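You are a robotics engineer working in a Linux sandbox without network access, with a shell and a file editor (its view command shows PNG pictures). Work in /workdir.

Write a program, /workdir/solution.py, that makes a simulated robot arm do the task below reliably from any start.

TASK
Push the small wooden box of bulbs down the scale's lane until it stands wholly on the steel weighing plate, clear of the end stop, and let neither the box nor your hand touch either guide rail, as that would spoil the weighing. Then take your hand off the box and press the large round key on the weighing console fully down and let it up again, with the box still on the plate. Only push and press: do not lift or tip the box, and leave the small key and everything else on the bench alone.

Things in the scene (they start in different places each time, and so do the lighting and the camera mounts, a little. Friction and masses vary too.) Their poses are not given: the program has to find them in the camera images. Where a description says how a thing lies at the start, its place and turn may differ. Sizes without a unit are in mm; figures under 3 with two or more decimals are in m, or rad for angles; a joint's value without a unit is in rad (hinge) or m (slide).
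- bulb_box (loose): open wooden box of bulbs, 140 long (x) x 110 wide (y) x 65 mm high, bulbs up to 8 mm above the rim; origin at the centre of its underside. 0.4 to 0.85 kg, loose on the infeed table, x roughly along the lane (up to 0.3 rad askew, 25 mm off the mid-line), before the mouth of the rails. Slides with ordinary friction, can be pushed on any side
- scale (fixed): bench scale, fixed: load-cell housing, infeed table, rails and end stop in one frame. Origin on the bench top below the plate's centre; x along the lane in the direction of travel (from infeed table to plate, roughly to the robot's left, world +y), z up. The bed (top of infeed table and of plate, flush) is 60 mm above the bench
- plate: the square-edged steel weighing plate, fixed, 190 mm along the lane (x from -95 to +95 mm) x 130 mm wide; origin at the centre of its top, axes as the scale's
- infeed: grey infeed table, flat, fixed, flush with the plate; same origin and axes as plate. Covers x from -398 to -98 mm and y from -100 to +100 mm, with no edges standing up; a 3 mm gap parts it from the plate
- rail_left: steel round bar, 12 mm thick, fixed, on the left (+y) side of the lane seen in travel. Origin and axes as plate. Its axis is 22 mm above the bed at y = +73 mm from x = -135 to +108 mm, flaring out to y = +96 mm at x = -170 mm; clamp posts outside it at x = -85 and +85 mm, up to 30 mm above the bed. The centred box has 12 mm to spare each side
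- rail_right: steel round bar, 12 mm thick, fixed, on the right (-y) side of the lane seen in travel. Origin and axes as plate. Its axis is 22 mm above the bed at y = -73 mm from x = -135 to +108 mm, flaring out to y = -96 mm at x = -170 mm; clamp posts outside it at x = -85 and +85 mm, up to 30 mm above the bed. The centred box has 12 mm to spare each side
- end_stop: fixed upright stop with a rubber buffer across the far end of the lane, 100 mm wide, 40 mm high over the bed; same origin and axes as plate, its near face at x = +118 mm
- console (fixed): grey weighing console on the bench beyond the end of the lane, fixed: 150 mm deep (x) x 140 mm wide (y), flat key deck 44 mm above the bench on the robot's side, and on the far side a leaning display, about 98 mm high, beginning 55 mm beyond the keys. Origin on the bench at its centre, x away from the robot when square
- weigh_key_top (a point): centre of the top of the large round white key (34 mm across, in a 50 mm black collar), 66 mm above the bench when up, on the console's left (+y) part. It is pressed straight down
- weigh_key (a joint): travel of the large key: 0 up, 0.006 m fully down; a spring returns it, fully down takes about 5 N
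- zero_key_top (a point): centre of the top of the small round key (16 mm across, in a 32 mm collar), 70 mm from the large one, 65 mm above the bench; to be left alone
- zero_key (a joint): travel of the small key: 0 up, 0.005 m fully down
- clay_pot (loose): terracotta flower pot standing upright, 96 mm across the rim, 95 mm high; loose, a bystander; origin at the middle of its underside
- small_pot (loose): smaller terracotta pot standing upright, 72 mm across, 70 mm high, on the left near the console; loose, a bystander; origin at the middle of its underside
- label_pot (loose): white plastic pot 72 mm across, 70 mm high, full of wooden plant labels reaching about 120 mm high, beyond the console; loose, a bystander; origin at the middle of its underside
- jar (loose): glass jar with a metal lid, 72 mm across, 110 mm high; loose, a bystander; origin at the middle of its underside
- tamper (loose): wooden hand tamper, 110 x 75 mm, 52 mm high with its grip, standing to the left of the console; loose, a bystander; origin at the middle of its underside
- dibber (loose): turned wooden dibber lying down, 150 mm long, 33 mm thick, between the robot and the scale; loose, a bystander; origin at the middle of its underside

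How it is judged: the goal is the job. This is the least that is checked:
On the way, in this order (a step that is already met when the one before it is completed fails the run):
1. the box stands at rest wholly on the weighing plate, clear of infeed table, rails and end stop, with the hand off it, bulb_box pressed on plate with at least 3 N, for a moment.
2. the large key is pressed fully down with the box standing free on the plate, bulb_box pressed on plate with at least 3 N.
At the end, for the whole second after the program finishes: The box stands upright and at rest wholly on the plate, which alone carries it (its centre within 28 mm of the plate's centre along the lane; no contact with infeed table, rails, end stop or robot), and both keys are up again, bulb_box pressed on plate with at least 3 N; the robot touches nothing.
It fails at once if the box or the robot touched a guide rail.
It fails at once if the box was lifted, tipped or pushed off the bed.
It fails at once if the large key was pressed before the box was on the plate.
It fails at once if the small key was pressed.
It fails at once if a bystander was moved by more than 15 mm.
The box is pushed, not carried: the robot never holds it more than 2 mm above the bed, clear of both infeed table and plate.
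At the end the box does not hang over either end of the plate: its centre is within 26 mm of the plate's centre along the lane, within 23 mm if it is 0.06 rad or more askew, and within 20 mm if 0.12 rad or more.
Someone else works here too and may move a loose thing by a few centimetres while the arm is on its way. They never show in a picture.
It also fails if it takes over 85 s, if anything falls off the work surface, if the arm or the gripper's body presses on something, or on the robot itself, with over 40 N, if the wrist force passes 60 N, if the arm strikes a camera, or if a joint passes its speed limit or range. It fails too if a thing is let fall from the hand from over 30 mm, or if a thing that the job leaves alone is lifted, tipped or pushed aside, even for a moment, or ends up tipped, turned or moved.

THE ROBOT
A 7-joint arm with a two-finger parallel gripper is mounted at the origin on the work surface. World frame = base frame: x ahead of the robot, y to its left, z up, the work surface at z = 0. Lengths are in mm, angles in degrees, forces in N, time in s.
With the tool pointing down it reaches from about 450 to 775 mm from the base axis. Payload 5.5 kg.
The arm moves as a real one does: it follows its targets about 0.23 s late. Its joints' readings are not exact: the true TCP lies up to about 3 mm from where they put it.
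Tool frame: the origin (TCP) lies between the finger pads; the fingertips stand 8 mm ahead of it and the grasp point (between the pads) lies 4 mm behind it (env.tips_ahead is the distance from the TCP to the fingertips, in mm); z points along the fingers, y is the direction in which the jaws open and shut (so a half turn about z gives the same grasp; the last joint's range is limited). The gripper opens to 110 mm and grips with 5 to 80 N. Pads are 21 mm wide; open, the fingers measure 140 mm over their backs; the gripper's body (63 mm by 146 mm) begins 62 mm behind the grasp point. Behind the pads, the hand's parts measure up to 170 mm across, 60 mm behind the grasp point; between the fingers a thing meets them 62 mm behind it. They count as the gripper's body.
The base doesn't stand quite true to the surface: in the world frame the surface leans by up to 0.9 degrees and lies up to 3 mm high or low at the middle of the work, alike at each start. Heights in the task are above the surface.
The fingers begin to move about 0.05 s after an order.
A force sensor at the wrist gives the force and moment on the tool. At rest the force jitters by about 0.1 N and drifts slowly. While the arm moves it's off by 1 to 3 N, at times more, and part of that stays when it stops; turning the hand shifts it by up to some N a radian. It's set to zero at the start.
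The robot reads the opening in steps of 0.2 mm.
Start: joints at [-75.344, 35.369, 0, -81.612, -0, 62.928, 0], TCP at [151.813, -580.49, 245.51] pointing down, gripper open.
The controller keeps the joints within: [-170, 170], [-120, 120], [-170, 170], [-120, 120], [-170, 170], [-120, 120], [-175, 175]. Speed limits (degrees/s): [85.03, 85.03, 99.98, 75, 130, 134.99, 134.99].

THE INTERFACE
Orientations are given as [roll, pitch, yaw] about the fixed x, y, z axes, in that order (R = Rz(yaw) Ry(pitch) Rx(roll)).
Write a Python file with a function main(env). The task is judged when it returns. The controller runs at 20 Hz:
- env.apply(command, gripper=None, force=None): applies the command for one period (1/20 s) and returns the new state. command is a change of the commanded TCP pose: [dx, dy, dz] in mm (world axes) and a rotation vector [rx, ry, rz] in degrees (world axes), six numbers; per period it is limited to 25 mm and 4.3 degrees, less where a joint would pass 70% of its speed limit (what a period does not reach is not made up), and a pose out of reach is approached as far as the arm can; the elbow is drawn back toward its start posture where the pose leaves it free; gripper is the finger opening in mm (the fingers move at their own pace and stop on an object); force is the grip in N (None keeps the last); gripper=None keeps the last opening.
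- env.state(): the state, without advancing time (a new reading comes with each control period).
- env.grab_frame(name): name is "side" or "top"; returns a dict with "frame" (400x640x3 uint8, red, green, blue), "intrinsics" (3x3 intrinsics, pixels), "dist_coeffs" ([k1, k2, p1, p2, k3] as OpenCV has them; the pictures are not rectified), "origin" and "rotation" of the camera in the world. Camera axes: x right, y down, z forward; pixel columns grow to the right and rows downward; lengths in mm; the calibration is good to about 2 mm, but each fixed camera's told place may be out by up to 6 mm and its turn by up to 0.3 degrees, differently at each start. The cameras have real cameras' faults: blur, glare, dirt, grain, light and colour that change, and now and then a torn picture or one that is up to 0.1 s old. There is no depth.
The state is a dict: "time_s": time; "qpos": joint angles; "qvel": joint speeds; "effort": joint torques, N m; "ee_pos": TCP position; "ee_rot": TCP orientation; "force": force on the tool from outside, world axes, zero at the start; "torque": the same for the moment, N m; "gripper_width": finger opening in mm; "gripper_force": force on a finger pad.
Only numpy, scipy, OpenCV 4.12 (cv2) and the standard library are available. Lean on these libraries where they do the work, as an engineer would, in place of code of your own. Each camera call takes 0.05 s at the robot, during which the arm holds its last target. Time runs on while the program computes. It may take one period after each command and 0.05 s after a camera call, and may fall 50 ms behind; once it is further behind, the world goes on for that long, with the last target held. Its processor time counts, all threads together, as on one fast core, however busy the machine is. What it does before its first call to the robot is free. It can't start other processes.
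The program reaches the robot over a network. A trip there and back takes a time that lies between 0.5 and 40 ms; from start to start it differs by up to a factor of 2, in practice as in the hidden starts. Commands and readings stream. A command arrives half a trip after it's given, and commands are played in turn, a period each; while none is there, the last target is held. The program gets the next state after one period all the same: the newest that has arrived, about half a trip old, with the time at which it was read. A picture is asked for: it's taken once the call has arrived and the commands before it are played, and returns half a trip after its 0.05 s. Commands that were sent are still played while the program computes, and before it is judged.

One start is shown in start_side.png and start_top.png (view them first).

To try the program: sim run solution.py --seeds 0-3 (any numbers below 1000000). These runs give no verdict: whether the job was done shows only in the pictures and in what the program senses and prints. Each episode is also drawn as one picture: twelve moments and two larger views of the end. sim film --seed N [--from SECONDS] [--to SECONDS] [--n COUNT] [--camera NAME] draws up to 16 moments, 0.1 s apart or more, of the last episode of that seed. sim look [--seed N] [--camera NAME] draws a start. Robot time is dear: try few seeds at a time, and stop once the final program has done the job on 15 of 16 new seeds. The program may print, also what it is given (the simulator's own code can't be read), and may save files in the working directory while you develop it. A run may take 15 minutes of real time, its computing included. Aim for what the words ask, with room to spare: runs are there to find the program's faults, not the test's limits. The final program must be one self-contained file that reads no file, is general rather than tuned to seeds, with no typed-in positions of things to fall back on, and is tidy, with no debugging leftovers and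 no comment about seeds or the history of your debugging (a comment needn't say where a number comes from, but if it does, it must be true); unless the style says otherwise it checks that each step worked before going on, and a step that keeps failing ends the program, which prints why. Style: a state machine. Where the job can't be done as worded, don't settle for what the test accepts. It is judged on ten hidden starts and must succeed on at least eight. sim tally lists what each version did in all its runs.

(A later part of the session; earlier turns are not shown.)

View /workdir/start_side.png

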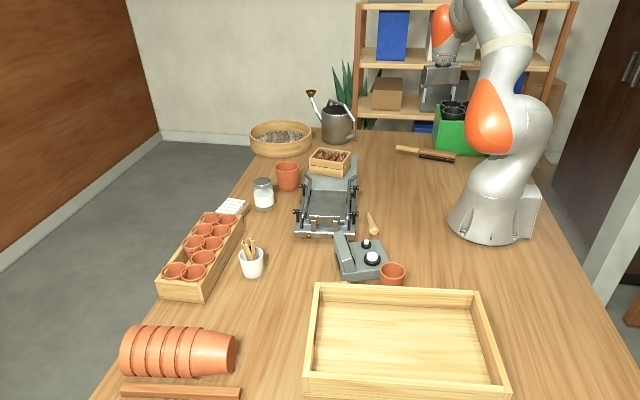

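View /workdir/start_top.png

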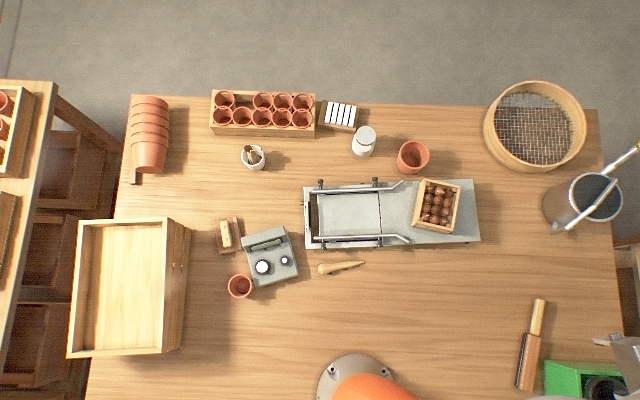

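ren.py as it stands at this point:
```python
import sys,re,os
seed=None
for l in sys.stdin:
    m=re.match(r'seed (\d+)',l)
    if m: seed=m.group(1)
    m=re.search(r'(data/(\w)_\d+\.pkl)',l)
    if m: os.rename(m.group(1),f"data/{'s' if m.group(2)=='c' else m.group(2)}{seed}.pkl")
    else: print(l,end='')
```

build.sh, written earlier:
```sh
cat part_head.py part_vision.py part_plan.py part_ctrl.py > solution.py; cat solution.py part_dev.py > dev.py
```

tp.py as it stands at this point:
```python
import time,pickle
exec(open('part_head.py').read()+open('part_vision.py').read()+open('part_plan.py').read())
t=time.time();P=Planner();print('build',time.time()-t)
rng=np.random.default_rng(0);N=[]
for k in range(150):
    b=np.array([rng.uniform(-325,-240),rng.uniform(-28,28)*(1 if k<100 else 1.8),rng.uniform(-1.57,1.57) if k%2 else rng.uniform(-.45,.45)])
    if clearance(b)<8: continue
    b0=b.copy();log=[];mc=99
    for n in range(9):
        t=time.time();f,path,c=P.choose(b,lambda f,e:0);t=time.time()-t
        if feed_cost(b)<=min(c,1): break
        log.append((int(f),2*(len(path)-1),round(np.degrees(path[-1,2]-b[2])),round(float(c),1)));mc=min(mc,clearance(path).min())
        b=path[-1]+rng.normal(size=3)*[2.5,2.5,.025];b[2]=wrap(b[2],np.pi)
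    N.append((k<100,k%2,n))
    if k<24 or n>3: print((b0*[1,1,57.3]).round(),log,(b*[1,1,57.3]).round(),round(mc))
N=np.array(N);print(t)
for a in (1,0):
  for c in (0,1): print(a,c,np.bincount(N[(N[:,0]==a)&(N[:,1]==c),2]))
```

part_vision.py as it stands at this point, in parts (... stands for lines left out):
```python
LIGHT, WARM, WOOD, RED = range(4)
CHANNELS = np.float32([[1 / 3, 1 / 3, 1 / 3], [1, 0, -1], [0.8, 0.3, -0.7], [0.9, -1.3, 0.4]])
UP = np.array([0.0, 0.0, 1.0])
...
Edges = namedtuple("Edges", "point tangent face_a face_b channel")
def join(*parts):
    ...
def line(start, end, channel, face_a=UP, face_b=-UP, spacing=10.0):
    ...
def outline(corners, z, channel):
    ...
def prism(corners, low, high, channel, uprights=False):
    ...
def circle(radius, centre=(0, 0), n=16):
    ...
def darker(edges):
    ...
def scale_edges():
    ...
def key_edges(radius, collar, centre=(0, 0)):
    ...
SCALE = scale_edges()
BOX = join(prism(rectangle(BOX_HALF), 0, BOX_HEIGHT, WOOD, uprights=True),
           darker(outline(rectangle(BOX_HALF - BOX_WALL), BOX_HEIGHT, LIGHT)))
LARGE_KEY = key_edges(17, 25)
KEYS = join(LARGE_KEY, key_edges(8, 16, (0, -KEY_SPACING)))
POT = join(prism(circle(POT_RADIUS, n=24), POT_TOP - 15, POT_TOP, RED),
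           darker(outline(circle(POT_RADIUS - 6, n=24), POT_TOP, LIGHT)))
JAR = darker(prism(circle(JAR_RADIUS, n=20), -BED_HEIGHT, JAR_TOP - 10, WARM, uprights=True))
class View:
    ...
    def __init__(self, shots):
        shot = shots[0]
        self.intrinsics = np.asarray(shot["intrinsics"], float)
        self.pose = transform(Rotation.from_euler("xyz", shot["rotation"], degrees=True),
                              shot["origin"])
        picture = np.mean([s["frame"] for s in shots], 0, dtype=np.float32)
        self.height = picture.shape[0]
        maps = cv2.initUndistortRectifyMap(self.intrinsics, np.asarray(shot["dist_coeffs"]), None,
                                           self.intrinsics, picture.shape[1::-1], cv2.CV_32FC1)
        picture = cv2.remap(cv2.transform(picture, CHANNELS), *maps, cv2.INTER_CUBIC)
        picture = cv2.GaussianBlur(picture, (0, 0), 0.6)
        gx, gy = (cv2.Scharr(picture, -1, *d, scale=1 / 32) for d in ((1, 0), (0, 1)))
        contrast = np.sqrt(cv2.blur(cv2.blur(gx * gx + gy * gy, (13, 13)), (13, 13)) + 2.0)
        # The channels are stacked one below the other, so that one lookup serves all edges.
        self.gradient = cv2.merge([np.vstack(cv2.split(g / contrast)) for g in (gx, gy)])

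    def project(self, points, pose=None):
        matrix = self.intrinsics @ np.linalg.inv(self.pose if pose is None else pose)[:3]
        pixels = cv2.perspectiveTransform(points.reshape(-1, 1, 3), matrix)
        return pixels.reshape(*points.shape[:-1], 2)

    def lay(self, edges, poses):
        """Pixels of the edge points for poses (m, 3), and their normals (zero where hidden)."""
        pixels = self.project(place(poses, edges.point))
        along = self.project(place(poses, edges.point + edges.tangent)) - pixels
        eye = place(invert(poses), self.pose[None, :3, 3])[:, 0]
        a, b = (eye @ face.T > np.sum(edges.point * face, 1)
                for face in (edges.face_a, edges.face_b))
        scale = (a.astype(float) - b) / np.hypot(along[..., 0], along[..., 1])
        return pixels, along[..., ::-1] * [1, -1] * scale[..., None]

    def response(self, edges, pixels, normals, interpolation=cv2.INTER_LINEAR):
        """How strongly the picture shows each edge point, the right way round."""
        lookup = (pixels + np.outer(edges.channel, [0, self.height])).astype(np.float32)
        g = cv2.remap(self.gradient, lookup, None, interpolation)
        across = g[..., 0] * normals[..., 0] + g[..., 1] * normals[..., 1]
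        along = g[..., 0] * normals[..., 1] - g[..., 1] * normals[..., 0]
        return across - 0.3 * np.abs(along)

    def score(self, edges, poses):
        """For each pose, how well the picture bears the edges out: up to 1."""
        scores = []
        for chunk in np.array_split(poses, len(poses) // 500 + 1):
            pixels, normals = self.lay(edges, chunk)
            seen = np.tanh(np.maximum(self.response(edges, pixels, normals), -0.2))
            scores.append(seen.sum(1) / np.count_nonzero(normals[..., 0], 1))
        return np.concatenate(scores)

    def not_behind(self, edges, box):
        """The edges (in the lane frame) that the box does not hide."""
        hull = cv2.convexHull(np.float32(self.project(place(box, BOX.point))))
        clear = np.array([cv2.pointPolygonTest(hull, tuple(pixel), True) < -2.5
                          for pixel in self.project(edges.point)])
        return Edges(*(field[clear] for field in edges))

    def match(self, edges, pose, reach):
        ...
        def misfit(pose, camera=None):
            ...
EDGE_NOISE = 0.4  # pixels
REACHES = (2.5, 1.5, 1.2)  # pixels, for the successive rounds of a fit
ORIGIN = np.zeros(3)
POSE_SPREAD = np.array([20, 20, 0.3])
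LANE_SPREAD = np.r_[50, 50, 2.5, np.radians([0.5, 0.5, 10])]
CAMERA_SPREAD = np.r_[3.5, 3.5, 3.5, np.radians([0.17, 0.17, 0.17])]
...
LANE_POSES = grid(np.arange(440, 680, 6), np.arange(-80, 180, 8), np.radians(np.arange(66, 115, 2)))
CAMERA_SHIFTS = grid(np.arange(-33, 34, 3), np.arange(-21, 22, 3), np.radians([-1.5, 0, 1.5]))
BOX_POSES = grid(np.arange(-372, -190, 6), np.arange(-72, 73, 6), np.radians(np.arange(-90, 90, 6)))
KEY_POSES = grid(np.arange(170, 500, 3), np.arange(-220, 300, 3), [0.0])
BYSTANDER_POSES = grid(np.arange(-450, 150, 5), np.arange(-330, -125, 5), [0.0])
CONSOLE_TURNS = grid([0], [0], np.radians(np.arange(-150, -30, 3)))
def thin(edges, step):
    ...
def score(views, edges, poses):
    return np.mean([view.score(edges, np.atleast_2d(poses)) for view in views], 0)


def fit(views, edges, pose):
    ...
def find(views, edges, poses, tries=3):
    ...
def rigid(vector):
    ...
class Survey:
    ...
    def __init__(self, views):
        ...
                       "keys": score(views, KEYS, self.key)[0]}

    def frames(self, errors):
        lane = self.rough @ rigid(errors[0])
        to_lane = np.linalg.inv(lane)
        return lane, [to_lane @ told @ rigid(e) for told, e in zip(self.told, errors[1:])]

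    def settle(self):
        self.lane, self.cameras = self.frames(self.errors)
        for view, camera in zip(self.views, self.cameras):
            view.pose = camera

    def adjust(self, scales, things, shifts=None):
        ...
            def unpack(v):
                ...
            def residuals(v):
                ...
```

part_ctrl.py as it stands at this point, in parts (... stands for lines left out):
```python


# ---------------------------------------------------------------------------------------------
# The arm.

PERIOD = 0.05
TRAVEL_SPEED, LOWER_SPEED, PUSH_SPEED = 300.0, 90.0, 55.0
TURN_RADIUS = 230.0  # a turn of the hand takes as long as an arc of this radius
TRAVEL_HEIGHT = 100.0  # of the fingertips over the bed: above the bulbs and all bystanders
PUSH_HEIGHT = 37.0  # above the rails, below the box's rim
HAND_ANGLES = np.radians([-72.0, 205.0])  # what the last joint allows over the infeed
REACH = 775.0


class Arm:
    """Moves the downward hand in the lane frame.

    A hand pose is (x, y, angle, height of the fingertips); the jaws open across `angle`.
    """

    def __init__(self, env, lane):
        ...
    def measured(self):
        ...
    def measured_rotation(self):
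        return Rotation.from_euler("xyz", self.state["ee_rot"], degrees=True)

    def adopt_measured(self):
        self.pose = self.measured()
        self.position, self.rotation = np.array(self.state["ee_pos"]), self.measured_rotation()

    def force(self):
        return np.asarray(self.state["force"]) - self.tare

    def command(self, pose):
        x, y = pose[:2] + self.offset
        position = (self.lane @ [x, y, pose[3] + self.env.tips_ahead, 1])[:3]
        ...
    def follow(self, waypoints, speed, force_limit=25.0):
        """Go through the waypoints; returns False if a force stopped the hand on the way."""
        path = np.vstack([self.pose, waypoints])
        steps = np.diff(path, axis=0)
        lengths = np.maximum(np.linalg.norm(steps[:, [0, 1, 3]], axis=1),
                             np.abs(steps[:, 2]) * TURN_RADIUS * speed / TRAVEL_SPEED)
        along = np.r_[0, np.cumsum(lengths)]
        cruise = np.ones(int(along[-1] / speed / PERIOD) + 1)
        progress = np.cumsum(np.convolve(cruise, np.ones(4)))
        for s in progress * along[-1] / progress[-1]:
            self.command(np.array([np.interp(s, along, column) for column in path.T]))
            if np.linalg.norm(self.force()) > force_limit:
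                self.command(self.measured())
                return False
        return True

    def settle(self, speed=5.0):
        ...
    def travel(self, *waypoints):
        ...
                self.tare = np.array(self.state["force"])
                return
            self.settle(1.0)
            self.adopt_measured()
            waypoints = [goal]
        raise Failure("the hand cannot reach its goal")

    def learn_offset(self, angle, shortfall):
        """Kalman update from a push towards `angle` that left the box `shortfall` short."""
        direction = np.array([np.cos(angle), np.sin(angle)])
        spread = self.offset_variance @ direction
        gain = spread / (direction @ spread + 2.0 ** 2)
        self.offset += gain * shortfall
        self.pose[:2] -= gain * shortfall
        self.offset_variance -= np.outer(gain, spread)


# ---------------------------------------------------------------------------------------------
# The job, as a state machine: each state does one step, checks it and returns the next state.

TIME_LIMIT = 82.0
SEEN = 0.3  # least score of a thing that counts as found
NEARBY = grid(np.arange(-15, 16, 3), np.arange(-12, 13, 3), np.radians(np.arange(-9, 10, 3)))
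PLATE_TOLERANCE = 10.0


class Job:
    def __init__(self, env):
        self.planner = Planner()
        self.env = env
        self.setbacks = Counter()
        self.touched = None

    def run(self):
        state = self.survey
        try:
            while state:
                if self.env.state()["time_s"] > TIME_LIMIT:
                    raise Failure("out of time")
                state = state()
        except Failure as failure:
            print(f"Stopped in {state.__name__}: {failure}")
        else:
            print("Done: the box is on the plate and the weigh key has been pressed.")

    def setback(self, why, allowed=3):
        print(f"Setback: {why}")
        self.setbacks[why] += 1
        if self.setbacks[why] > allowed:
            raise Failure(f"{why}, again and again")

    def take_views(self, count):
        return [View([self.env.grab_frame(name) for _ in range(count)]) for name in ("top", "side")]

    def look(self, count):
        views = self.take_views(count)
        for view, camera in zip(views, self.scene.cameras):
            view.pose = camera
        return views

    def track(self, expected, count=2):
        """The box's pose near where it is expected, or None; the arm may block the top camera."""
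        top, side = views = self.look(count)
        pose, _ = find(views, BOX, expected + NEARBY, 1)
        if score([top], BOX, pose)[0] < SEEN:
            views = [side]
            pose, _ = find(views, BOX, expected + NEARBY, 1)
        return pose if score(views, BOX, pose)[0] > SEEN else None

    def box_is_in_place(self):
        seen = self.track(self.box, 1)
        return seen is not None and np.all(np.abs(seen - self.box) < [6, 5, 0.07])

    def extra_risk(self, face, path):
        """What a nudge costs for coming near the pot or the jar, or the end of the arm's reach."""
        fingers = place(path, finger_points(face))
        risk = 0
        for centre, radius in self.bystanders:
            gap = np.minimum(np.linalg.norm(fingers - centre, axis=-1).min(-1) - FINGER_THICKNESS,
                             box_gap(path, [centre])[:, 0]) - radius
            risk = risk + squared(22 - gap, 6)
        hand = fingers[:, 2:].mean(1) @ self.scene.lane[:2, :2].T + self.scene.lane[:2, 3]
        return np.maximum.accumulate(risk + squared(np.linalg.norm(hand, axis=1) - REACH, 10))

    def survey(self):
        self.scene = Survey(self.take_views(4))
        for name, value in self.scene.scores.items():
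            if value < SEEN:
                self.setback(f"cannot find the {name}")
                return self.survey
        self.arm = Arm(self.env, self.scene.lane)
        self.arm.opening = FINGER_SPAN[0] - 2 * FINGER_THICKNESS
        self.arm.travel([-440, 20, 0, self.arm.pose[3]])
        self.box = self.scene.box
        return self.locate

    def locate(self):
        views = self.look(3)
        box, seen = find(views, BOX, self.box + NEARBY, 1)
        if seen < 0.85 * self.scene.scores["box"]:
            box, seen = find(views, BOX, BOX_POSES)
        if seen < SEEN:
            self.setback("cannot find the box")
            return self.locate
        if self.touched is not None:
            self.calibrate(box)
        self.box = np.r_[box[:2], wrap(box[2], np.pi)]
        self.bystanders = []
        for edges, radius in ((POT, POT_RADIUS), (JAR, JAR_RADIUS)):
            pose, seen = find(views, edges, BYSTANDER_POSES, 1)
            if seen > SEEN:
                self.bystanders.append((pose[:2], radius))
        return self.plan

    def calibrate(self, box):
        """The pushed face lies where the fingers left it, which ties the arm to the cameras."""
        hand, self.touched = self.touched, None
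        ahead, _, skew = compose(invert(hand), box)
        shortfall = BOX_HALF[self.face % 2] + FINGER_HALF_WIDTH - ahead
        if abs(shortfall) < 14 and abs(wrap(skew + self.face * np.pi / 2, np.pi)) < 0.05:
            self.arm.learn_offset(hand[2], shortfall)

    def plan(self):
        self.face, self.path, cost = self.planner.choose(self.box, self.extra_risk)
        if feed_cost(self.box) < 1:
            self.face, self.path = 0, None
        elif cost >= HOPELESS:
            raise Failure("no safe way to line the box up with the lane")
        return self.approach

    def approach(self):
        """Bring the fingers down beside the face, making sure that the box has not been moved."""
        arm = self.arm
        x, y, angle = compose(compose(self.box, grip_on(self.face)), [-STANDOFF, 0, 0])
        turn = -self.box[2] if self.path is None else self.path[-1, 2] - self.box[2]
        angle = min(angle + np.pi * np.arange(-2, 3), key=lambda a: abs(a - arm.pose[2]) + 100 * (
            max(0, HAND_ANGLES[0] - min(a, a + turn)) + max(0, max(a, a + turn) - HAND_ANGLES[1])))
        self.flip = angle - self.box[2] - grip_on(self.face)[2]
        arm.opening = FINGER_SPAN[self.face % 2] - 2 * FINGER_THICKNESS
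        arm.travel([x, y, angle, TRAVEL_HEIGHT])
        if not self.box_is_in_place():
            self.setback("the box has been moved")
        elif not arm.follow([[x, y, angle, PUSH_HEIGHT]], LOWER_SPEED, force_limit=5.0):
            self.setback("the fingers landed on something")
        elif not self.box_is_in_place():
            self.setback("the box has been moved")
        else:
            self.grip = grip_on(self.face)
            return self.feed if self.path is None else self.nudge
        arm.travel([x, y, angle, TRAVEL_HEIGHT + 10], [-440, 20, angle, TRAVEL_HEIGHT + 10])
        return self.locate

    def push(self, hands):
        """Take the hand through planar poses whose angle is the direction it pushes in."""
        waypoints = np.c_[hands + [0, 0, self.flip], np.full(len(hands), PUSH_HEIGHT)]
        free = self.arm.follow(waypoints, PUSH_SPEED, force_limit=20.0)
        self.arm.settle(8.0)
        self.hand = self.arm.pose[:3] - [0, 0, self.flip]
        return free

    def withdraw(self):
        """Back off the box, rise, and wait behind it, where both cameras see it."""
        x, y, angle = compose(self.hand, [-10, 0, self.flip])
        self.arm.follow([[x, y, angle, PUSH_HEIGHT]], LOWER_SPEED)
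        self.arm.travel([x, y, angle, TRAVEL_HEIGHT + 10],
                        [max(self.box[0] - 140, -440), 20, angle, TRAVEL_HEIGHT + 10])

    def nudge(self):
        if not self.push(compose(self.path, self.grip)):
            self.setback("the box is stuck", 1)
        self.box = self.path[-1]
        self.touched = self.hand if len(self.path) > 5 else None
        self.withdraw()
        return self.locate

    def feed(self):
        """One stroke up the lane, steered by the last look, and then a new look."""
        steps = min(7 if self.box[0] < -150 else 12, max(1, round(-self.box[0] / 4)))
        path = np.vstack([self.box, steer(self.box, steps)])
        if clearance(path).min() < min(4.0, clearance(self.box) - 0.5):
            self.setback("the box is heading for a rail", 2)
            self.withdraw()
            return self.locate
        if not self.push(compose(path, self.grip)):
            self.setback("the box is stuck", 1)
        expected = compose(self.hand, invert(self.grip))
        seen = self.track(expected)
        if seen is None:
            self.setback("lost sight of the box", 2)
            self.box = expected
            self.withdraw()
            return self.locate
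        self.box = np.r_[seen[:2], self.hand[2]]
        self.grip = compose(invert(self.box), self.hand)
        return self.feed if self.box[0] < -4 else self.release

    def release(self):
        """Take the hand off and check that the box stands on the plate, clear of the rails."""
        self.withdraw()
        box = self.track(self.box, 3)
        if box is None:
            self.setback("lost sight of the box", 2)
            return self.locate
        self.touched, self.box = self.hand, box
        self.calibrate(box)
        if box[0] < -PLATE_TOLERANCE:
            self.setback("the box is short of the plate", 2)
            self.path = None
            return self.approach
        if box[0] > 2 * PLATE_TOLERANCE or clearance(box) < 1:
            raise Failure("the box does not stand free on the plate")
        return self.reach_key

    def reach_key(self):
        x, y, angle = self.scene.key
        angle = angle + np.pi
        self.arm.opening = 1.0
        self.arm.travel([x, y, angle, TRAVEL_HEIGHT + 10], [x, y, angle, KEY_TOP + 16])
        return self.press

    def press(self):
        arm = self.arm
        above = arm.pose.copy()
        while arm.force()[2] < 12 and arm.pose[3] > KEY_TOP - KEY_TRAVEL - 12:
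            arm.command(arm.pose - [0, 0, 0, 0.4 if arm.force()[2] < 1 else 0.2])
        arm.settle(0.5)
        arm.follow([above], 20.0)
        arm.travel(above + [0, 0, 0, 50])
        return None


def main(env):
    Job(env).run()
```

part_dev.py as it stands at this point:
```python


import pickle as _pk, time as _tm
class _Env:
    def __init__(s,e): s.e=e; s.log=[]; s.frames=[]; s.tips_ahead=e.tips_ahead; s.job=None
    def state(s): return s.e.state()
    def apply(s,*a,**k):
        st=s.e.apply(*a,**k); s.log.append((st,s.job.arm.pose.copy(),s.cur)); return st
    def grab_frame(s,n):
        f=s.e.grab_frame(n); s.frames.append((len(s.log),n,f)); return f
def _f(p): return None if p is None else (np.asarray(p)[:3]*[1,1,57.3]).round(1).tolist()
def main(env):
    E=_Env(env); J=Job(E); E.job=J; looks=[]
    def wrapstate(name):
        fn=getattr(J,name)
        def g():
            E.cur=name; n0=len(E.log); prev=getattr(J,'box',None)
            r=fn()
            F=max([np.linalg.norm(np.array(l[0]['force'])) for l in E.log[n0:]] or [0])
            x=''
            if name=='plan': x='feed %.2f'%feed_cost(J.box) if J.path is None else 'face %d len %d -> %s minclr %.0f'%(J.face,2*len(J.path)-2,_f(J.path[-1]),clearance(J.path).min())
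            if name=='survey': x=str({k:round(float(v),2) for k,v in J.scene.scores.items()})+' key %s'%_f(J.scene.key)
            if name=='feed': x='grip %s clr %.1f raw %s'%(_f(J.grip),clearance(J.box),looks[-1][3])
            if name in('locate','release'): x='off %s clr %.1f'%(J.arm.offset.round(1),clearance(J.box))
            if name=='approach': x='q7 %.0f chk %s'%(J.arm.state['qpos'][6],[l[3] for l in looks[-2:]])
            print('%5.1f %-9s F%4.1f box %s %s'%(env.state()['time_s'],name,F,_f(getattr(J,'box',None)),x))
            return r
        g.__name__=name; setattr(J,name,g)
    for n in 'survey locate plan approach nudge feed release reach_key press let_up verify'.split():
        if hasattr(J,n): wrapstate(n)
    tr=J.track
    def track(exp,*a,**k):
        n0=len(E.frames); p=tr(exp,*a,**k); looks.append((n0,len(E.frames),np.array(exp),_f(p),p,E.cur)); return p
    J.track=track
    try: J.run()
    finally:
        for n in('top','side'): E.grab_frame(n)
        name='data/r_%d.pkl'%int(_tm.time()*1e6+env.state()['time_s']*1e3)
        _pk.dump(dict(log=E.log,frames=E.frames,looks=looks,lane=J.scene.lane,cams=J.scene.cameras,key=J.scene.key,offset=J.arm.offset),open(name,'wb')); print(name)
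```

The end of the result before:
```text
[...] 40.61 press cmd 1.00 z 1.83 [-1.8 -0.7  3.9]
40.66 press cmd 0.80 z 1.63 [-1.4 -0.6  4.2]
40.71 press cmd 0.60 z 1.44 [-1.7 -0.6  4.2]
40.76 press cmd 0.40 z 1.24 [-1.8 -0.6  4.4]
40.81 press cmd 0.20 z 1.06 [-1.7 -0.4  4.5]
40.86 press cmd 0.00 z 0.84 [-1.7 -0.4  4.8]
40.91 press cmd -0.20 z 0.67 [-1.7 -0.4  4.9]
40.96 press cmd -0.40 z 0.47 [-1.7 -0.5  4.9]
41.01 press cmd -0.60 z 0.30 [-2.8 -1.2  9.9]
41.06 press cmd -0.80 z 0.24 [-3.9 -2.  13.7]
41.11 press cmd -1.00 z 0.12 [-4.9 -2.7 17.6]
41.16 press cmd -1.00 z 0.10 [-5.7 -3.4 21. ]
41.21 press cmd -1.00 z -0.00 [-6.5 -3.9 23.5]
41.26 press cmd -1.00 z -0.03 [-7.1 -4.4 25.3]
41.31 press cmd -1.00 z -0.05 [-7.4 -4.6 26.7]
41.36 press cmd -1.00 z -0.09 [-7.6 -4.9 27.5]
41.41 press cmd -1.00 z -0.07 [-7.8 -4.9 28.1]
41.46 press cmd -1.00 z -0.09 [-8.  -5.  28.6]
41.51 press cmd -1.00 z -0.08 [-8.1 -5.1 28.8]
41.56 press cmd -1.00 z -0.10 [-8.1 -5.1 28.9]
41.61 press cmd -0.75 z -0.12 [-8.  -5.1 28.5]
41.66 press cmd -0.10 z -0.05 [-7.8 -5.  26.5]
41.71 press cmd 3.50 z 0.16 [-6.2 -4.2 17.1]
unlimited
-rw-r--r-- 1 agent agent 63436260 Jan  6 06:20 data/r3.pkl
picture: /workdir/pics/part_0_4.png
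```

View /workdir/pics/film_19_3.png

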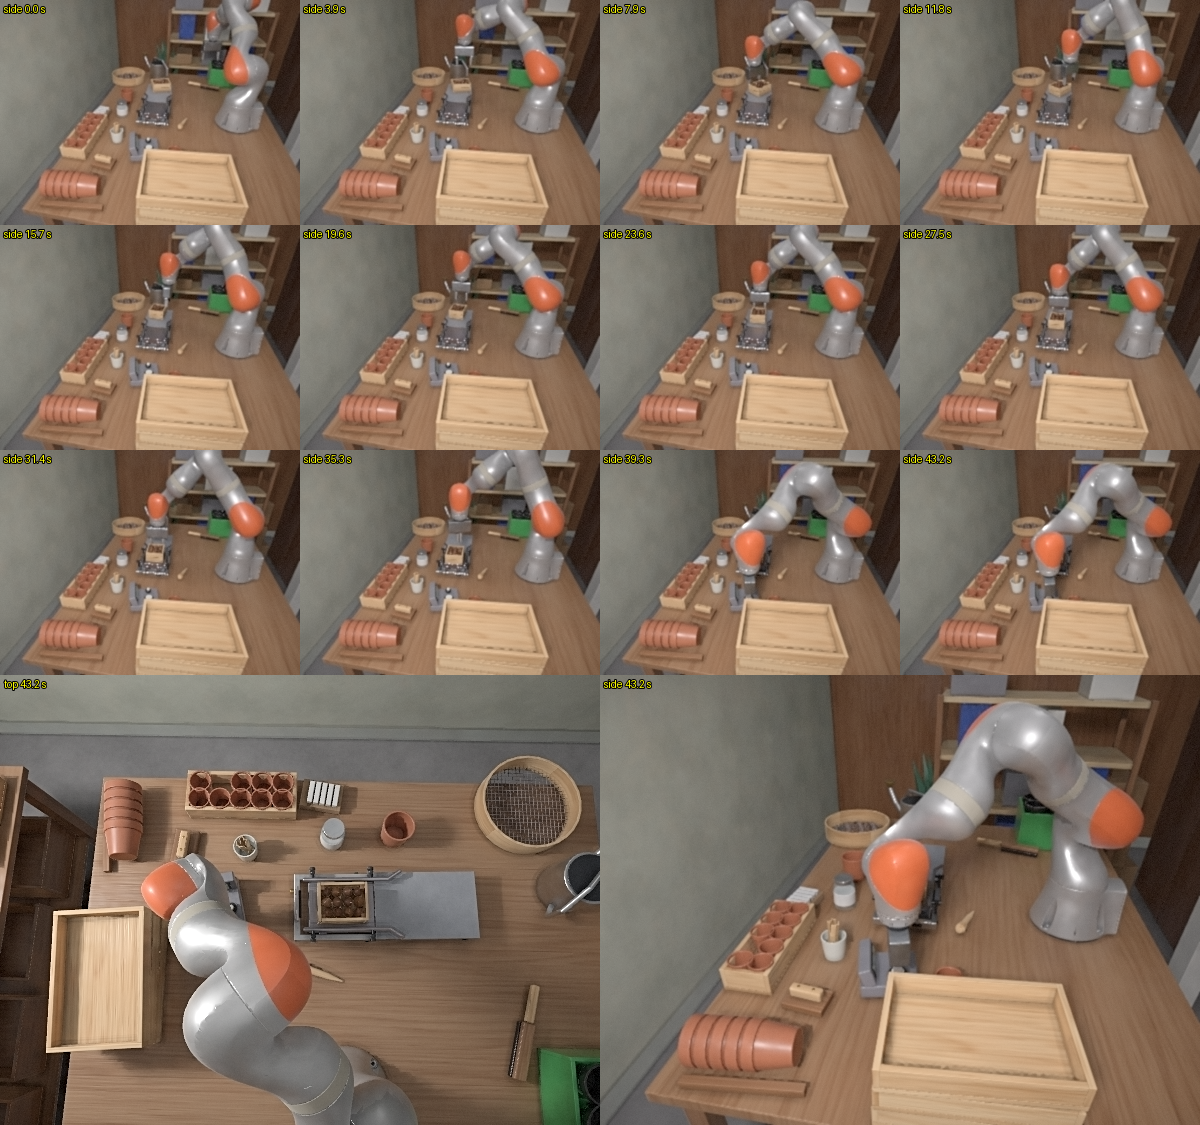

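```bash
cd /workdir; python3 - <<'E'
s=open('part_vision.py').read()
s=s.replace('''        self.height = picture.shape[0]
''','''        self.height = picture.shape[0]
        self.clear = np.ones(picture.shape[:2], np.uint8)
''')
s=s.replace('''    def lay(self, edges, poses):''','''    def ignore(self, centres, radii):
        """Leave out of all fits the parts of the picture that these spheres cover."""
        sizes = self.intrinsics[0, 0] * radii / ((centres - self.pose[:3, 3]) @ self.pose[:3, 2])
        for pixel, size in zip(self.project(centres), sizes):
            cv2.circle(self.clear, np.int32(pixel.round()), round(size), 0, cv2.FILLED)

    def lay(self, edges, poses):''')
s=s.replace('''        scale = (a.astype(float) - b) / np.hypot''','''        clear = cv2.remap(self.clear, np.float32(pixels), None, cv2.INTER_NEAREST)
        scale = clear * (a.astype(float) - b) / np.hypot''')
a=s.index('    def score(self');b=s.index('    def not_behind')
s=s[:a]+'''    def support(self, edges, poses):
        """For each pose, how many edge points the picture bears out, and how many should show."""
        counts = []
        for chunk in np.array_split(poses, len(poses) // 500 + 1):
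            pixels, normals = self.lay(edges, chunk)
            seen = np.tanh(np.maximum(self.response(edges, pixels, normals), -0.2))
            counts.append([seen.sum(1), np.count_nonzero(normals[..., 0], 1)])
        return np.hstack(counts)

'''+s[b:]
s=s.replace('''    return np.mean([view.score(edges, np.atleast_2d(poses)) for view in views], 0)''','''    """For each pose, the share of the edges in sight that the pictures bear out."""
    seen, due = sum(view.support(edges, np.atleast_2d(poses)) for view in views)
    return seen / np.maximum(due, 0.25 * len(edges.point))''')
open('part_vision.py','w').write(s)

s=open('part_ctrl.py').read()
s=s.replace('''    def force(self):''','''    def bulk(self):
        """Centres and radii of spheres that cover the gripper's body, the wrist and the forearm."""
        x, y, angle, z = self.measured()
        swing, lean = np.radians(self.state["qpos"][:2])
        elbow = SHOULDER + UPPER_ARM * Rotation.from_euler("yz", [lean, swing]).apply(UP)
        elbow = np.linalg.solve(self.lane, np.r_[elbow, 1])[:3]
        parts = [(place([x, y, angle], grid([0], [-50, -25, 0, 25, 50], z + np.r_[92, 125])), 38),
                 (grid([x], [y], z + np.r_[160, 200]), 58),
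                 (np.linspace([x, y, z + 265], elbow, 12), 92)]
        return (np.vstack([centres for centres, _ in parts]),
                np.concatenate([np.full(len(centres), r) for centres, r in parts]))

    def force(self):''')
s=s.replace('''REACH = 775.0
''','''REACH = 775.0
SHOULDER, UPPER_ARM = 360.0 * UP, 420.0
''')
s=s.replace('''TRAVEL_SPEED, LOWER_SPEED, PUSH_SPEED = 300.0, 90.0, 55.0''','''TRAVEL_SPEED, NEAR_SPEED, PUSH_SPEED, FEEL_SPEED = 300.0, 90.0, 55.0, 12.0''').replace('LOWER_SPEED','NEAR_SPEED')
s=s.replace('''TRAVEL_HEIGHT = 100.0  # of the fingertips over the bed: above the bulbs and all bystanders
''','''TRAVEL_HEIGHT = 110.0  # of the fingertips over the bed: well above the bulbs and all bystanders
HOVER_HEIGHT = 83.0  # just above the bulbs
''').replace('TRAVEL_HEIGHT + 10','TRAVEL_HEIGHT')
s=s.replace('''                self.command(self.measured())
                return False''','''                self.recoil()
                return False''')
s=s.replace('''    def settle(self''','''    def recoil(self):
        """Set the target as far behind the hand as it was ahead, which brakes the lagging arm."""
        here = self.measured()
        back = here - self.pose
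        self.command(here + back * min(1, 10 / (np.linalg.norm(back) + 1e-9)))

    def settle(self''')
a=s.index('TIME_LIMIT = ')
s=s[:a]+'''TIME_LIMIT = 82.0
SEEN = 0.33  # least score of a thing that counts as found
NEARBY = grid(np.arange(-15, 16, 3), np.arange(-12, 13, 3), np.radians(np.arange(-9, 10, 3)))
AROUND = grid(np.arange(-78, 79, 6), np.arange(-72, 73, 6), np.radians(np.arange(-90, 90, 6)))
WAIT_REAR, WAIT_Y = -420.0, 60.0  # where the hand waits, out of both cameras' way
IN_THE_MOUTH = -200.0  # with its centre beyond this, the box can only go on up the lane
PLATE_TOLERANCE = 15.0
KEY_TOUCH, KEY_BOTTOM = 0.9, 7.5  # N


class Job:
    def __init__(self, env):
        self.planner = Planner()
        self.env = env
        self.setbacks = Counter()
        self.scene = self.arm = None
        self.box = None  # latest pose of the box
        self.bystanders = []  # (centre, radius) of those beside the infeed
        self.face = 0  # the face to push
        self.path = None  # the box's path in the coming nudge; None for the feed
        self.hand = None  # planar pose of the hand, heading the way it pushes
        self.grip = None  # the same, in the box's frame
        self.flip = 0.0  # half turns between that heading and the arm's own angle
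        self.pushed = False  # whether the box lies as the fingers last left it
        self.key_top = None  # height at which the fingers met the key

    def run(self):
        state = self.survey
        try:
            while state:
                if self.env.state()["time_s"] > TIME_LIMIT:
                    raise Failure("out of time")
                state = state()
        except Failure as failure:
            print(f"Stopped in {state.__name__}: {failure}")
        else:
            print("Done: the box is on the plate, and the weigh key was pressed and let up.")

    # Helpers.

    def setback(self, why, allowed=3):
        print(f"Setback: {why}")
        self.setbacks[why] += 1
        if self.setbacks[why] > allowed:
            raise Failure(f"{why}, {self.setbacks[why]} times")

    def take_views(self, count):
        return [View([self.env.grab_frame(name) for _ in range(count)]) for name in ("top", "side")]

    def look(self, count):
        views = self.take_views(count)
        for view, camera in zip(views, self.scene.cameras):
            view.pose = camera
            view.ignore(*self.arm.bulk())
        return views

    def track(self, expected, count=2):
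        """The box's pose near where it is expected, or None if two looks do not show it."""
        for _ in range(2):
            pose, seen = find(self.look(count), BOX, expected + NEARBY, 1)
            if seen > SEEN:
                return pose
        return None

    def box_is_in_place(self):
        seen = self.track(self.box, 1)
        return seen is not None and np.all(np.abs(seen - self.box) < [7, 5, 0.08])

    def calibrate(self):
        """The pushed face lies where the fingers left it, which ties the arm to the cameras."""
        ahead, _, skew = compose(invert(self.hand), self.box)
        shortfall = BOX_HALF[self.face % 2] + FINGER_HALF_WIDTH - ahead
        square = abs(wrap(skew + self.face * np.pi / 2, np.pi)) < 0.05
        if self.pushed and square and abs(shortfall) < STANDOFF:
            self.arm.learn_offset(self.hand[2], shortfall)
        self.pushed = False

    def extra_risk(self, face, path):
        """What a nudge costs for coming near the pot or the jar, or the end of the arm's reach."""
        fingers = place(path, finger_points(face))
        hand = fingers[:, 2:].mean(1) @ self.scene.lane[:2, :2].T + self.scene.lane[:2, 3]
        risk = squared(np.linalg.norm(hand, axis=1) - REACH, 10)
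        for centre, radius in self.bystanders:
            gap = np.minimum(np.linalg.norm(fingers - centre, axis=-1).min(-1) - FINGER_THICKNESS,
                             box_gap(path, [centre])[:, 0]) - radius
            risk += squared(22 - gap, 6)
        return np.maximum.accumulate(risk)

    def push(self, boxes):
        """Take the box along a path."""
        hands = compose(boxes, self.grip) + [0, 0, self.flip]
        if not self.arm.follow(np.c_[hands, np.full(len(hands), PUSH_HEIGHT)], PUSH_SPEED, 20.0):
            self.setback("the box is stuck", 1)
        self.arm.settle(8.0)
        self.hand = self.arm.pose[:3] - [0, 0, self.flip]
        self.box = compose(self.hand, invert(self.grip))

    def withdraw(self, back=12.0):
        """Back off the box, rise, and wait behind it, where both cameras see it."""
        x, y, angle = compose(self.hand, [-back, 0, self.flip])
        self.arm.follow([[x, y, angle, self.arm.pose[3]]], NEAR_SPEED, np.inf)
        self.arm.follow([[x, y, angle, TRAVEL_HEIGHT]], TRAVEL_SPEED, np.inf)
        self.arm.travel([max(self.box[0] - 140, WAIT_REAR), WAIT_Y, angle, TRAVEL_HEIGHT])

    # States.

    def survey(self):
        """Find the scale, the box and the keys while the arm is out of the picture."""
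        self.scene = Survey(self.take_views(4))
        for name, seen in self.scene.scores.items():
            if seen < SEEN:
                self.setback(f"cannot find the {name}")
                return self.survey
        self.box = self.scene.box
        self.arm = Arm(self.env, self.scene.lane)
        self.arm.travel([WAIT_REAR, WAIT_Y, 0, self.arm.pose[3]])
        return self.locate

    def locate(self):
        """Find the box, the pot and the jar afresh."""
        views = self.look(3)
        box, seen = find(views, BOX, self.box + NEARBY, 1)
        if seen < 0.85 * self.scene.scores["box"]:
            box, seen = max((box, seen), find(views, BOX, self.box + AROUND), key=lambda f: f[1])
        if seen < SEEN:
            self.setback("cannot find the box")
            return self.locate
        self.box = np.r_[box[:2], wrap(box[2], np.pi)]
        if self.pushed:
            self.calibrate()
        self.bystanders = []
        for edges, radius in ((POT, POT_RADIUS), (JAR, JAR_RADIUS)):
            pose, seen = find(views, edges, BYSTANDER_POSES, 1)
            if seen > SEEN:
                self.bystanders.append((pose[:2], radius))
        return self.plan

    def plan(self):
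        """Feed the box if it is lined up well enough, else choose a nudge."""
        self.face, self.path, cost = self.planner.choose(self.box, self.extra_risk)
        if feed_cost(self.box) <= min(cost, 2) or (cost >= HOPELESS and self.box[0] > IN_THE_MOUTH):
            self.face, self.path = 0, None
        elif cost >= HOPELESS:
            raise Failure("no safe way to line the box up with the lane")
        return self.approach

    def approach(self):
        """Bring the fingers down beside the face, making sure that the box has not been moved."""
        arm, landed = self.arm, "the fingers landed on something"
        self.grip = grip_on(self.face)
        standoff = STANDOFF + 5 * self.setbacks[landed]
        x, y, heading = self.hand = compose(compose(self.box, self.grip), [-standoff, 0, 0])
        turn = (0 if self.path is None else self.path[-1, 2]) - self.box[2]
        angle = arm.nearest_angle(heading, turn)
        self.flip = angle - heading
        arm.opening = FINGER_SPAN[self.face % 2] - 2 * FINGER_THICKNESS
        arm.travel([x, y, angle, TRAVEL_HEIGHT], [x, y, angle, HOVER_HEIGHT])
        if not self.box_is_in_place():
            self.setback("the box has been moved")
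        elif not (arm.follow([[x, y, angle, BOX_HEIGHT - 7]], FEEL_SPEED, 3.5)
                  and arm.follow([[x, y, angle, PUSH_HEIGHT]], NEAR_SPEED, 8.0)):
            self.setback(landed)
        elif not self.box_is_in_place():
            self.setback("the box has been moved")
        else:
            return self.feed if self.path is None else self.nudge
        self.withdraw(back=0)
        return self.locate

    def nudge(self):
        """One planned push on the infeed; the next look shows what came of it."""
        self.push(self.path)
        self.pushed = len(self.path) > 5
        self.withdraw()
        return self.locate

    def feed(self):
        """One stroke up the lane, steered by the last look, and then a new look."""
        steps = np.clip(round(-self.box[0] / 4), 1, 7 if self.box[0] < -150 else 12)
        start = np.r_[self.box[:2], self.hand[2]]
        path = np.vstack([start, steer(start, steps)])
        if clearance(path + self.box - start).min() < min(4, clearance(self.box) - 0.5):
            self.setback("the box is heading for a rail", 2)
        else:
            self.push(path)
            seen = self.track(self.box)
            if seen is not None:
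                self.box = seen
                self.grip = compose(invert([*seen[:2], self.hand[2]]), self.hand)
                return self.feed if seen[0] < -4 else self.release
            self.setback("lost sight of the box", 2)
        self.withdraw()
        return self.locate

    def release(self):
        """Take the hand off and check that the box stands on the plate, clear of the rails."""
        self.pushed = True
        self.withdraw()
        box = self.track(self.box, 3)
        if box is None or box[0] < -PLATE_TOLERANCE:
            self.setback("the box is not seen on the plate", 2)
            return self.locate
        if box[0] > PLATE_TOLERANCE or clearance(box) < 1:
            raise Failure("the box does not stand free on the plate")
        self.box = box
        self.calibrate()
        return self.reach_key

    def reach_key(self):
        """Close the fingers and bring them over the large key, jaws in line with the two keys."""
        x, y, angle = self.scene.key + [0, 0, np.pi]
        self.arm.opening = 1.0
        self.arm.travel([x, y, angle, TRAVEL_HEIGHT], [x, y, angle, KEY_TOP + 16])
        return self.press

    def press(self):
        """Press until the key's stop is felt, and check that the key gave by its full travel."""
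        arm = self.arm
        while arm.force()[2] < KEY_BOTTOM and arm.pose[3] > DECK:
            if arm.force()[2] < KEY_TOUCH or self.key_top is None:
                self.key_top = arm.measured()[3]
            depth = self.key_top - arm.pose[3]
            speed = 7.0 if depth < KEY_TRAVEL - 0.7 else 1.2
            arm.command(arm.pose - [0, 0, 0, speed * PERIOD])
        bottomed = arm.force()[2] >= KEY_BOTTOM
        if bottomed and self.key_top - arm.measured()[3] > KEY_TRAVEL - 0.5:
            arm.hold(0.4)
            return self.let_up
        arm.recoil()
        self.setback("the key did not go fully down", 2)
        return self.find_key

    def find_key(self):
        """Clear the cameras' view of the console and fit the keys again."""
        arm = self.arm
        arm.follow([[*arm.pose[:3], TRAVEL_HEIGHT]], NEAR_SPEED, np.inf)
        arm.travel([0, WAIT_Y, arm.pose[2], TRAVEL_HEIGHT])
        key, seen = find(self.look(4), KEYS, self.scene.key + NEARBY)
        if seen < SEEN:
            raise Failure("cannot find the keys")
        self.scene.key = key
        return self.reach_key

    def let_up(self):
        """Rise slowly, and check that the key follows the fingers back up."""
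        arm = self.arm
        last_touch = arm.measured()[3]
        while arm.measured()[3] < self.key_top + 1.5 and arm.pose[3] < self.key_top + 10:
            arm.command(arm.pose + [0, 0, 0, FEEL_SPEED * PERIOD])
            if arm.force()[2] > KEY_TOUCH:
                last_touch = arm.measured()[3]
        arm.travel([*arm.pose[:3], TRAVEL_HEIGHT])
        if last_touch < self.key_top - KEY_TRAVEL / 2:
            self.setback("the key did not come up again", 1)
            return self.reach_key
        return self.verify

    def verify(self):
        """Check that the box still stands on the plate."""
        box = self.track(self.box, 3)
        if box is None or abs(box[0]) > PLATE_TOLERANCE:
            self.setback("the box is no longer seen on the plate", 2)
            return self.verify
        return None


def main(env):
    Job(env).run()
'''
s=s.replace('''    def settle(self''','''    def hold(self, seconds):
        for _ in range(round(seconds / PERIOD)):
            self.command(self.pose)

    def settle(self''')
s=s.replace('''    def learn_offset(''','''    def nearest_angle(self, heading, turn):
        """`heading`, give or take half turns, such that the last joint leaves room for `turn`."""
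        angles = heading + np.pi * np.arange(-2, 3)
        ends = np.array([angles, angles + turn])
        beyond = np.abs(ends - np.clip(ends, *HAND_ANGLES)).max(0)
        return angles[np.argmin(np.abs(angles - self.pose[2]) + 100 * beyond)]

    def learn_offset(''')
open('part_ctrl.py','w').write(s)

s=open('part_dev.py').read()
s=s.replace("        name='data/r_","        for _,_,f in E.frames: f['frame']=cv2.imencode('.png',f['frame'])[1]\n        name='data/r_")
s=s.replace("s.frames.append((len(s.log),n,f))","s.frames.append((len(s.log),n,dict(f)))")
s=s.replace("    tr=J.track","""    _find=globals()['find']; last=[0]
    def find_(v,e,*a,**k):
        r=_find(v,e,*a,**k)
        if e is BOX: last[0]=round(float(r[1]),2)
        return r
    globals()['find']=find_
    tr=J.track""").replace("np.array(exp),_f(p),p,E.cur","np.array(exp),(_f(p),last[0]),p,E.cur")
s=s.replace("x='off %s clr %.1f'%(J.arm.offset.round(1),clearance(J.box))","x='off %s clr %.1f sc %s by %s'%(J.arm.offset.round(1),clearance(J.box),last[0],[c.round().tolist() for c,_ in J.bystanders])")
s=s.replace("            print('%5.1f","            if name=='press': x='top %.1f travel %.2f'%(J.key_top,J.key_top-J.arm.measured()[3])\n            if name=='verify': x=str(looks[-1][3])\n            print('%5.1f").replace('press let_up','press find_key let_up')
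open('part_dev.py','w').write(s)
E
sh build.sh; time sim run dev.py --seeds 11-13 | python3 ren.py
```

```text
seed 11: ran (54.18 s, 1.72 s of it while the program computed)
  peaks (forces smoothed over 0.04 s; joint_speed as a share of its limit): {'wrist_N': 12.71, 'joint_speed': 0.57}
  printed:
      3.1 survey    F 2.6 box [-273.5, 1.4, -93.5] {'scale': 0.81, 'box': 0.56, 'keys': 0.81} key [316.8, 27.8, -93.0]
      3.6 locate    F 0.0 box [-273.5, 1.2, 86.5] off [0. 0.] clr 46.5 sc 0.58 by [[-157.0, -293.0], [29.0, -210.0]]
      3.6 plan      F 0.0 box [-273.5, 1.2, 86.5] face 1 len 54 -> [-325.6, 14.0, 65.9] minclr 47
      8.2 approach  F 2.8 box [-273.5, 1.2, 86.5] q7 87 chk [([-274.4, 1.6, 86.0], 0.54), ([-274.3, 1.5, 85.9], 0.58)]
     12.2 nudge     F 3.3 box [-325.6, 14.0, 65.9] 
     12.7 locate    F 0.0 box [-326.2, 14.1, 66.3] off [ 0.4 -0.2] clr 81.4 sc 0.61 by [[-157.0, -293.0], [29.0, -211.0]]
     12.7 plan      F 0.0 box [-326.2, 14.1, 66.3] face 3 len 88 -> [-244.2, -6.1, 9.7] minclr 31
     18.9 approach  F 2.0 box [-326.2, 14.1, 66.3] q7 -90 chk [([-326.5, 14.2, 66.4], 0.7), ([-326.3, 14.3, 66.9], 0.59)]
     24.2 nudge     F 3.2 box [-244.2, -6.1, 9.7] 
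     24.6 locate    F 0.0 box [-246.3, -5.8, 10.6] off [ 0.3 -0.7] clr 32.8 sc 0.67 by [[-157.0, -293.0], [30.0, -210.0]]
     24.6 plan      F 0.0 box [-246.3, -5.8, 10.6] feed 0.19
     29.6 approach  F 1.9 box [-246.3, -5.8, 10.6] q7 54 chk [([-246.1, -5.6, 10.3], 0.64), ([-246.1, -5.7, 10.4], 0.68)]
     31.2 feed      F 2.5 box [-217.9, -0.3, 3.0] grip [-81.3, -0.9, 0.0] clr 15.0 raw ([-217.9, -0.3, 3.0], 0.52)
     32.5 feed      F 3.0 box [-190.1, 0.1, 0.8] grip [-81.2, -1.0, 0.0] clr 10.9 raw ([-190.1, 0.1, 0.8], 0.63)
     33.8 feed      F 2.6 box [-161.9, 0.0, 0.8] grip [-81.4, -1.0, 0.0] clr 11.0 raw ([-161.9, 0.0, 0.8], 0.64)
     35.1 feed      F 2.8 box [-133.8, 0.0, 0.8] grip [-81.4, -1.0, 0.0] clr 11.0 raw ([-133.8, 0.0, 0.8], 0.68)
     36.8 feed      F 2.3 box [-86.2, -0.0, 1.0] grip [-81.0, -1.0, 0.0] clr 10.8 raw ([-86.2, -0.0, 1.0], 0.73)
     38.5 feed      F 2.2 box [-38.4, 0.1, 0.9] grip [-80.8, -1.1, 0.0] clr 10.8 raw ([-38.4, 0.1, 0.9], 0.71)
     40.0 feed      F 2.3 box [1.3, -0.1, 1.0] grip [-80.6, -1.1, 0.0] clr 10.7 raw ([1.3, -0.1, 1.0], 0.66)
     42.1 release   F 3.0 box [1.5, 0.1, 0.9] off [ 0.1 -0.8] clr 10.8 sc 0.66 by [[-157.0, -293.0], [30.0, -210.0]]
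     44.8 reach_key F 4.0 box [1.5, 0.1, 0.9] 
     49.7 press     F12.9 box [1.5, 0.1, 0.9] top 4.1 travel 6.49
     51.7 let_up    F13.0 box [1.5, 0.1, 0.9] 
     52.1 verify    F 0.0 box [1.5, 0.1, 0.9] ([2.0, 0.1, 0.8], 0.78)
    Done: the box is on the plate, and the weigh key was pressed and let up.
seed 12: ran (52.85 s, 1.57 s of it while the program computed)
  peaks (forces smoothed over 0.04 s; joint_speed as a share of its limit): {'wrist_N': 12.33, 'joint_speed': 0.67}
  printed:
      3.1 survey    F 2.8 box [-309.6, 4.4, -90.6] {'scale': 0.79, 'box': 0.72, 'keys': 0.66} key [364.4, 11.2, -85.7]
      3.6 locate    F 0.0 box [-309.6, 4.2, 89.5] off [0. 0.] clr 80.8 sc 0.71 by [[-0.0, -215.0], [-195.0, -229.0]]
      3.6 plan      F 0.0 box [-309.6, 4.2, 89.5] face 2 len 28 -> [-328.7, -16.1, 107.5] minclr 81
      8.6 approach  F 2.2 box [-309.6, 4.2, 89.5] q7 -14 chk [([-310.0, 4.2, 89.2], 0.63), ([-310.0, 4.2, 89.1], 0.67)]
     12.0 nudge     F 2.7 box [-328.7, -16.1, 107.5] 
     12.6 locate    F 0.0 box [-319.7, -14.7, -71.8] off [-0.3  1. ] clr 76.1 sc 0.75 by [[-0.0, -215.0], [-195.0, -229.0]]
     12.6 plan      F 0.0 box [-319.7, -14.7, -71.8] face 1 len 102 -> [-225.6, 6.8, -6.2] minclr 18
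     17.5 approach  F 2.2 box [-319.7, -14.7, -71.8] q7 45 chk [([-319.8, -15.2, -71.4], 0.7), ([-319.8, -14.9, -71.6], 0.71)]
     23.3 nudge     F 3.3 box [-225.6, 6.8, -6.2] 
     23.9 locate    F 0.0 box [-227.9, 9.8, -5.7] off [-1.9 -0.4] clr 16.7 sc 0.72 by [[-0.0, -214.0], [-196.0, -230.0]]
     23.9 plan      F 0.0 box [-227.9, 9.8, -5.7] feed 0.40
     28.8 approach  F 2.1 box [-227.9, 9.8, -5.7] q7 73 chk [([-227.9, 9.8, -5.7], 0.69), ([-227.8, 9.8, -5.7], 0.71)]
     30.4 feed      F 2.9 box [-199.2, 4.2, -1.2] grip [-82.0, -1.2, 0.0] clr 9.2 raw ([-199.2, 4.2, -1.2], 0.66)
     31.7 feed      F 3.3 box [-171.0, 0.8, 0.1] grip [-82.4, -1.1, 0.0] clr 11.1 raw ([-171.0, 0.8, 0.1], 0.73)
     33.0 feed      F 3.7 box [-143.6, 0.1, 0.6] grip [-81.8, -1.1, 0.0] clr 11.1 raw ([-143.6, 0.1, 0.6], 0.75)
     34.6 feed      F 3.5 box [-95.3, 0.2, 0.5] grip [-82.1, -1.2, 0.0] clr 11.2 raw ([-95.3, 0.2, 0.5], 0.77)
     36.3 feed      F 3.5 box [-47.3, -0.2, 0.6] grip [-82.1, -1.0, 0.0] clr 11.0 raw ([-47.3, -0.2, 0.6], 0.75)
     37.9 feed      F 3.3 box [0.2, -0.0, 0.6] grip [-81.6, -1.0, 0.0] clr 11.3 raw ([0.2, -0.0, 0.6], 0.72)
     40.1 release   F 2.8 box [0.3, -0.1, 0.6] off [-2.8 -0.4] clr 11.2 sc 0.77 by [[-0.0, -214.0], [-196.0, -230.0]]
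     43.7 reach_key F 4.2 box [0.3, -0.1, 0.6] 
     48.5 press     F12.6 box [0.3, -0.1, 0.6] top 5.5 travel 6.56
     50.5 let_up    F12.7 box [0.3, -0.1, 0.6] 
     50.9 verify    F 0.0 box [0.3, -0.1, 0.6] ([0.2, -0.1, 0.5], 0.74)
    Done: the box is on the plate, and the weigh key was pressed and let up.
seed 13: ran (32.61 s, 1.53 s of it while the program computed)
  peaks (forces smoothed over 0.04 s; joint_speed as a share of its limit): {'wrist_N': 13.38, 'joint_speed': 0.41}
  printed:
      3.6 survey    F 2.8 box [-260.8, -6.7, -3.1] {'scale': 0.83, 'box': 0.8, 'keys': 0.6} key [345.5, 174.0, -59.7]
      4.1 locate    F 0.0 box [-260.7, -6.7, -3.1] off [0. 0.] clr 32.8 sc 0.77 by [[-63.0, -198.0], [-188.0, -231.0]]
      4.1 plan      F 0.0 box [-260.7, -6.7, -3.1] feed 0.00
      8.3 approach  F 2.6 box [-260.7, -6.7, -3.1] q7 70 chk [([-260.7, -6.7, -3.2], 0.75), ([-260.7, -6.6, -3.1], 0.76)]
      9.8 feed      F 1.6 box [-232.3, -0.8, 1.5] grip [-81.4, -1.0, 0.0] clr 24.0 raw ([-232.3, -0.8, 1.5], 0.77)
     11.1 feed      F 1.3 box [-204.3, 0.1, 0.8] grip [-81.4, -1.2, 0.0] clr 11.0 raw ([-204.3, 0.1, 0.8], 0.77)
     12.4 feed      F 1.9 box [-175.8, 0.2, 0.8] grip [-81.9, -1.4, 0.0] clr 10.9 raw ([-175.8, 0.2, 0.8], 0.77)
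     13.7 feed      F 1.5 box [-147.8, 0.1, 0.7] grip [-81.9, -1.5, 0.0] clr 11.0 raw ([-147.8, 0.1, 0.7], 0.79)
     15.3 feed      F 1.5 box [-99.3, 0.2, 0.8] grip [-82.4, -1.7, 0.0] clr 10.8 raw ([-99.3, 0.2, 0.8], 0.81)
     17.0 feed      F 1.9 box [-51.1, -0.1, 0.8] grip [-82.6, -1.5, 0.0] clr 10.9 raw ([-51.1, -0.1, 0.8], 0.82)
     18.6 feed      F 1.6 box [-3.3, 0.0, 0.8] grip [-82.4, -1.5, 0.0] clr 11.1 raw ([-3.3, 0.0, 0.8], 0.78)
     20.8 release   F 2.7 box [-3.3, 0.2, 0.6] off [-1.5 -0. ] clr 11.2 sc 0.82 by [[-63.0, -198.0], [-188.0, -231.0]]
     23.5 reach_key F 3.6 box [-3.3, 0.2, 0.6] 
     28.4 press     F13.6 box [-3.3, 0.2, 0.6] top 4.3 travel 6.52
     30.4 let_up    F13.7 box [-3.3, 0.2, 0.6] 
     30.8 verify    F 0.0 box [-3.3, 0.2, 0.6] ([-3.2, 0.4, 0.4], 0.84)
    Done: the box is on the plate, and the weigh key was pressed and let up.
seed 11 drawn, picture: /workdir/pics/film_22_11.png
seed 12 drawn, picture: /workdir/pics/film_22_12.png
seed 13 drawn, picture: /workdir/pics/film_22_13.png
3 run

real	2m1.906s
user	0m0.069s
sys	0m0.032s
```

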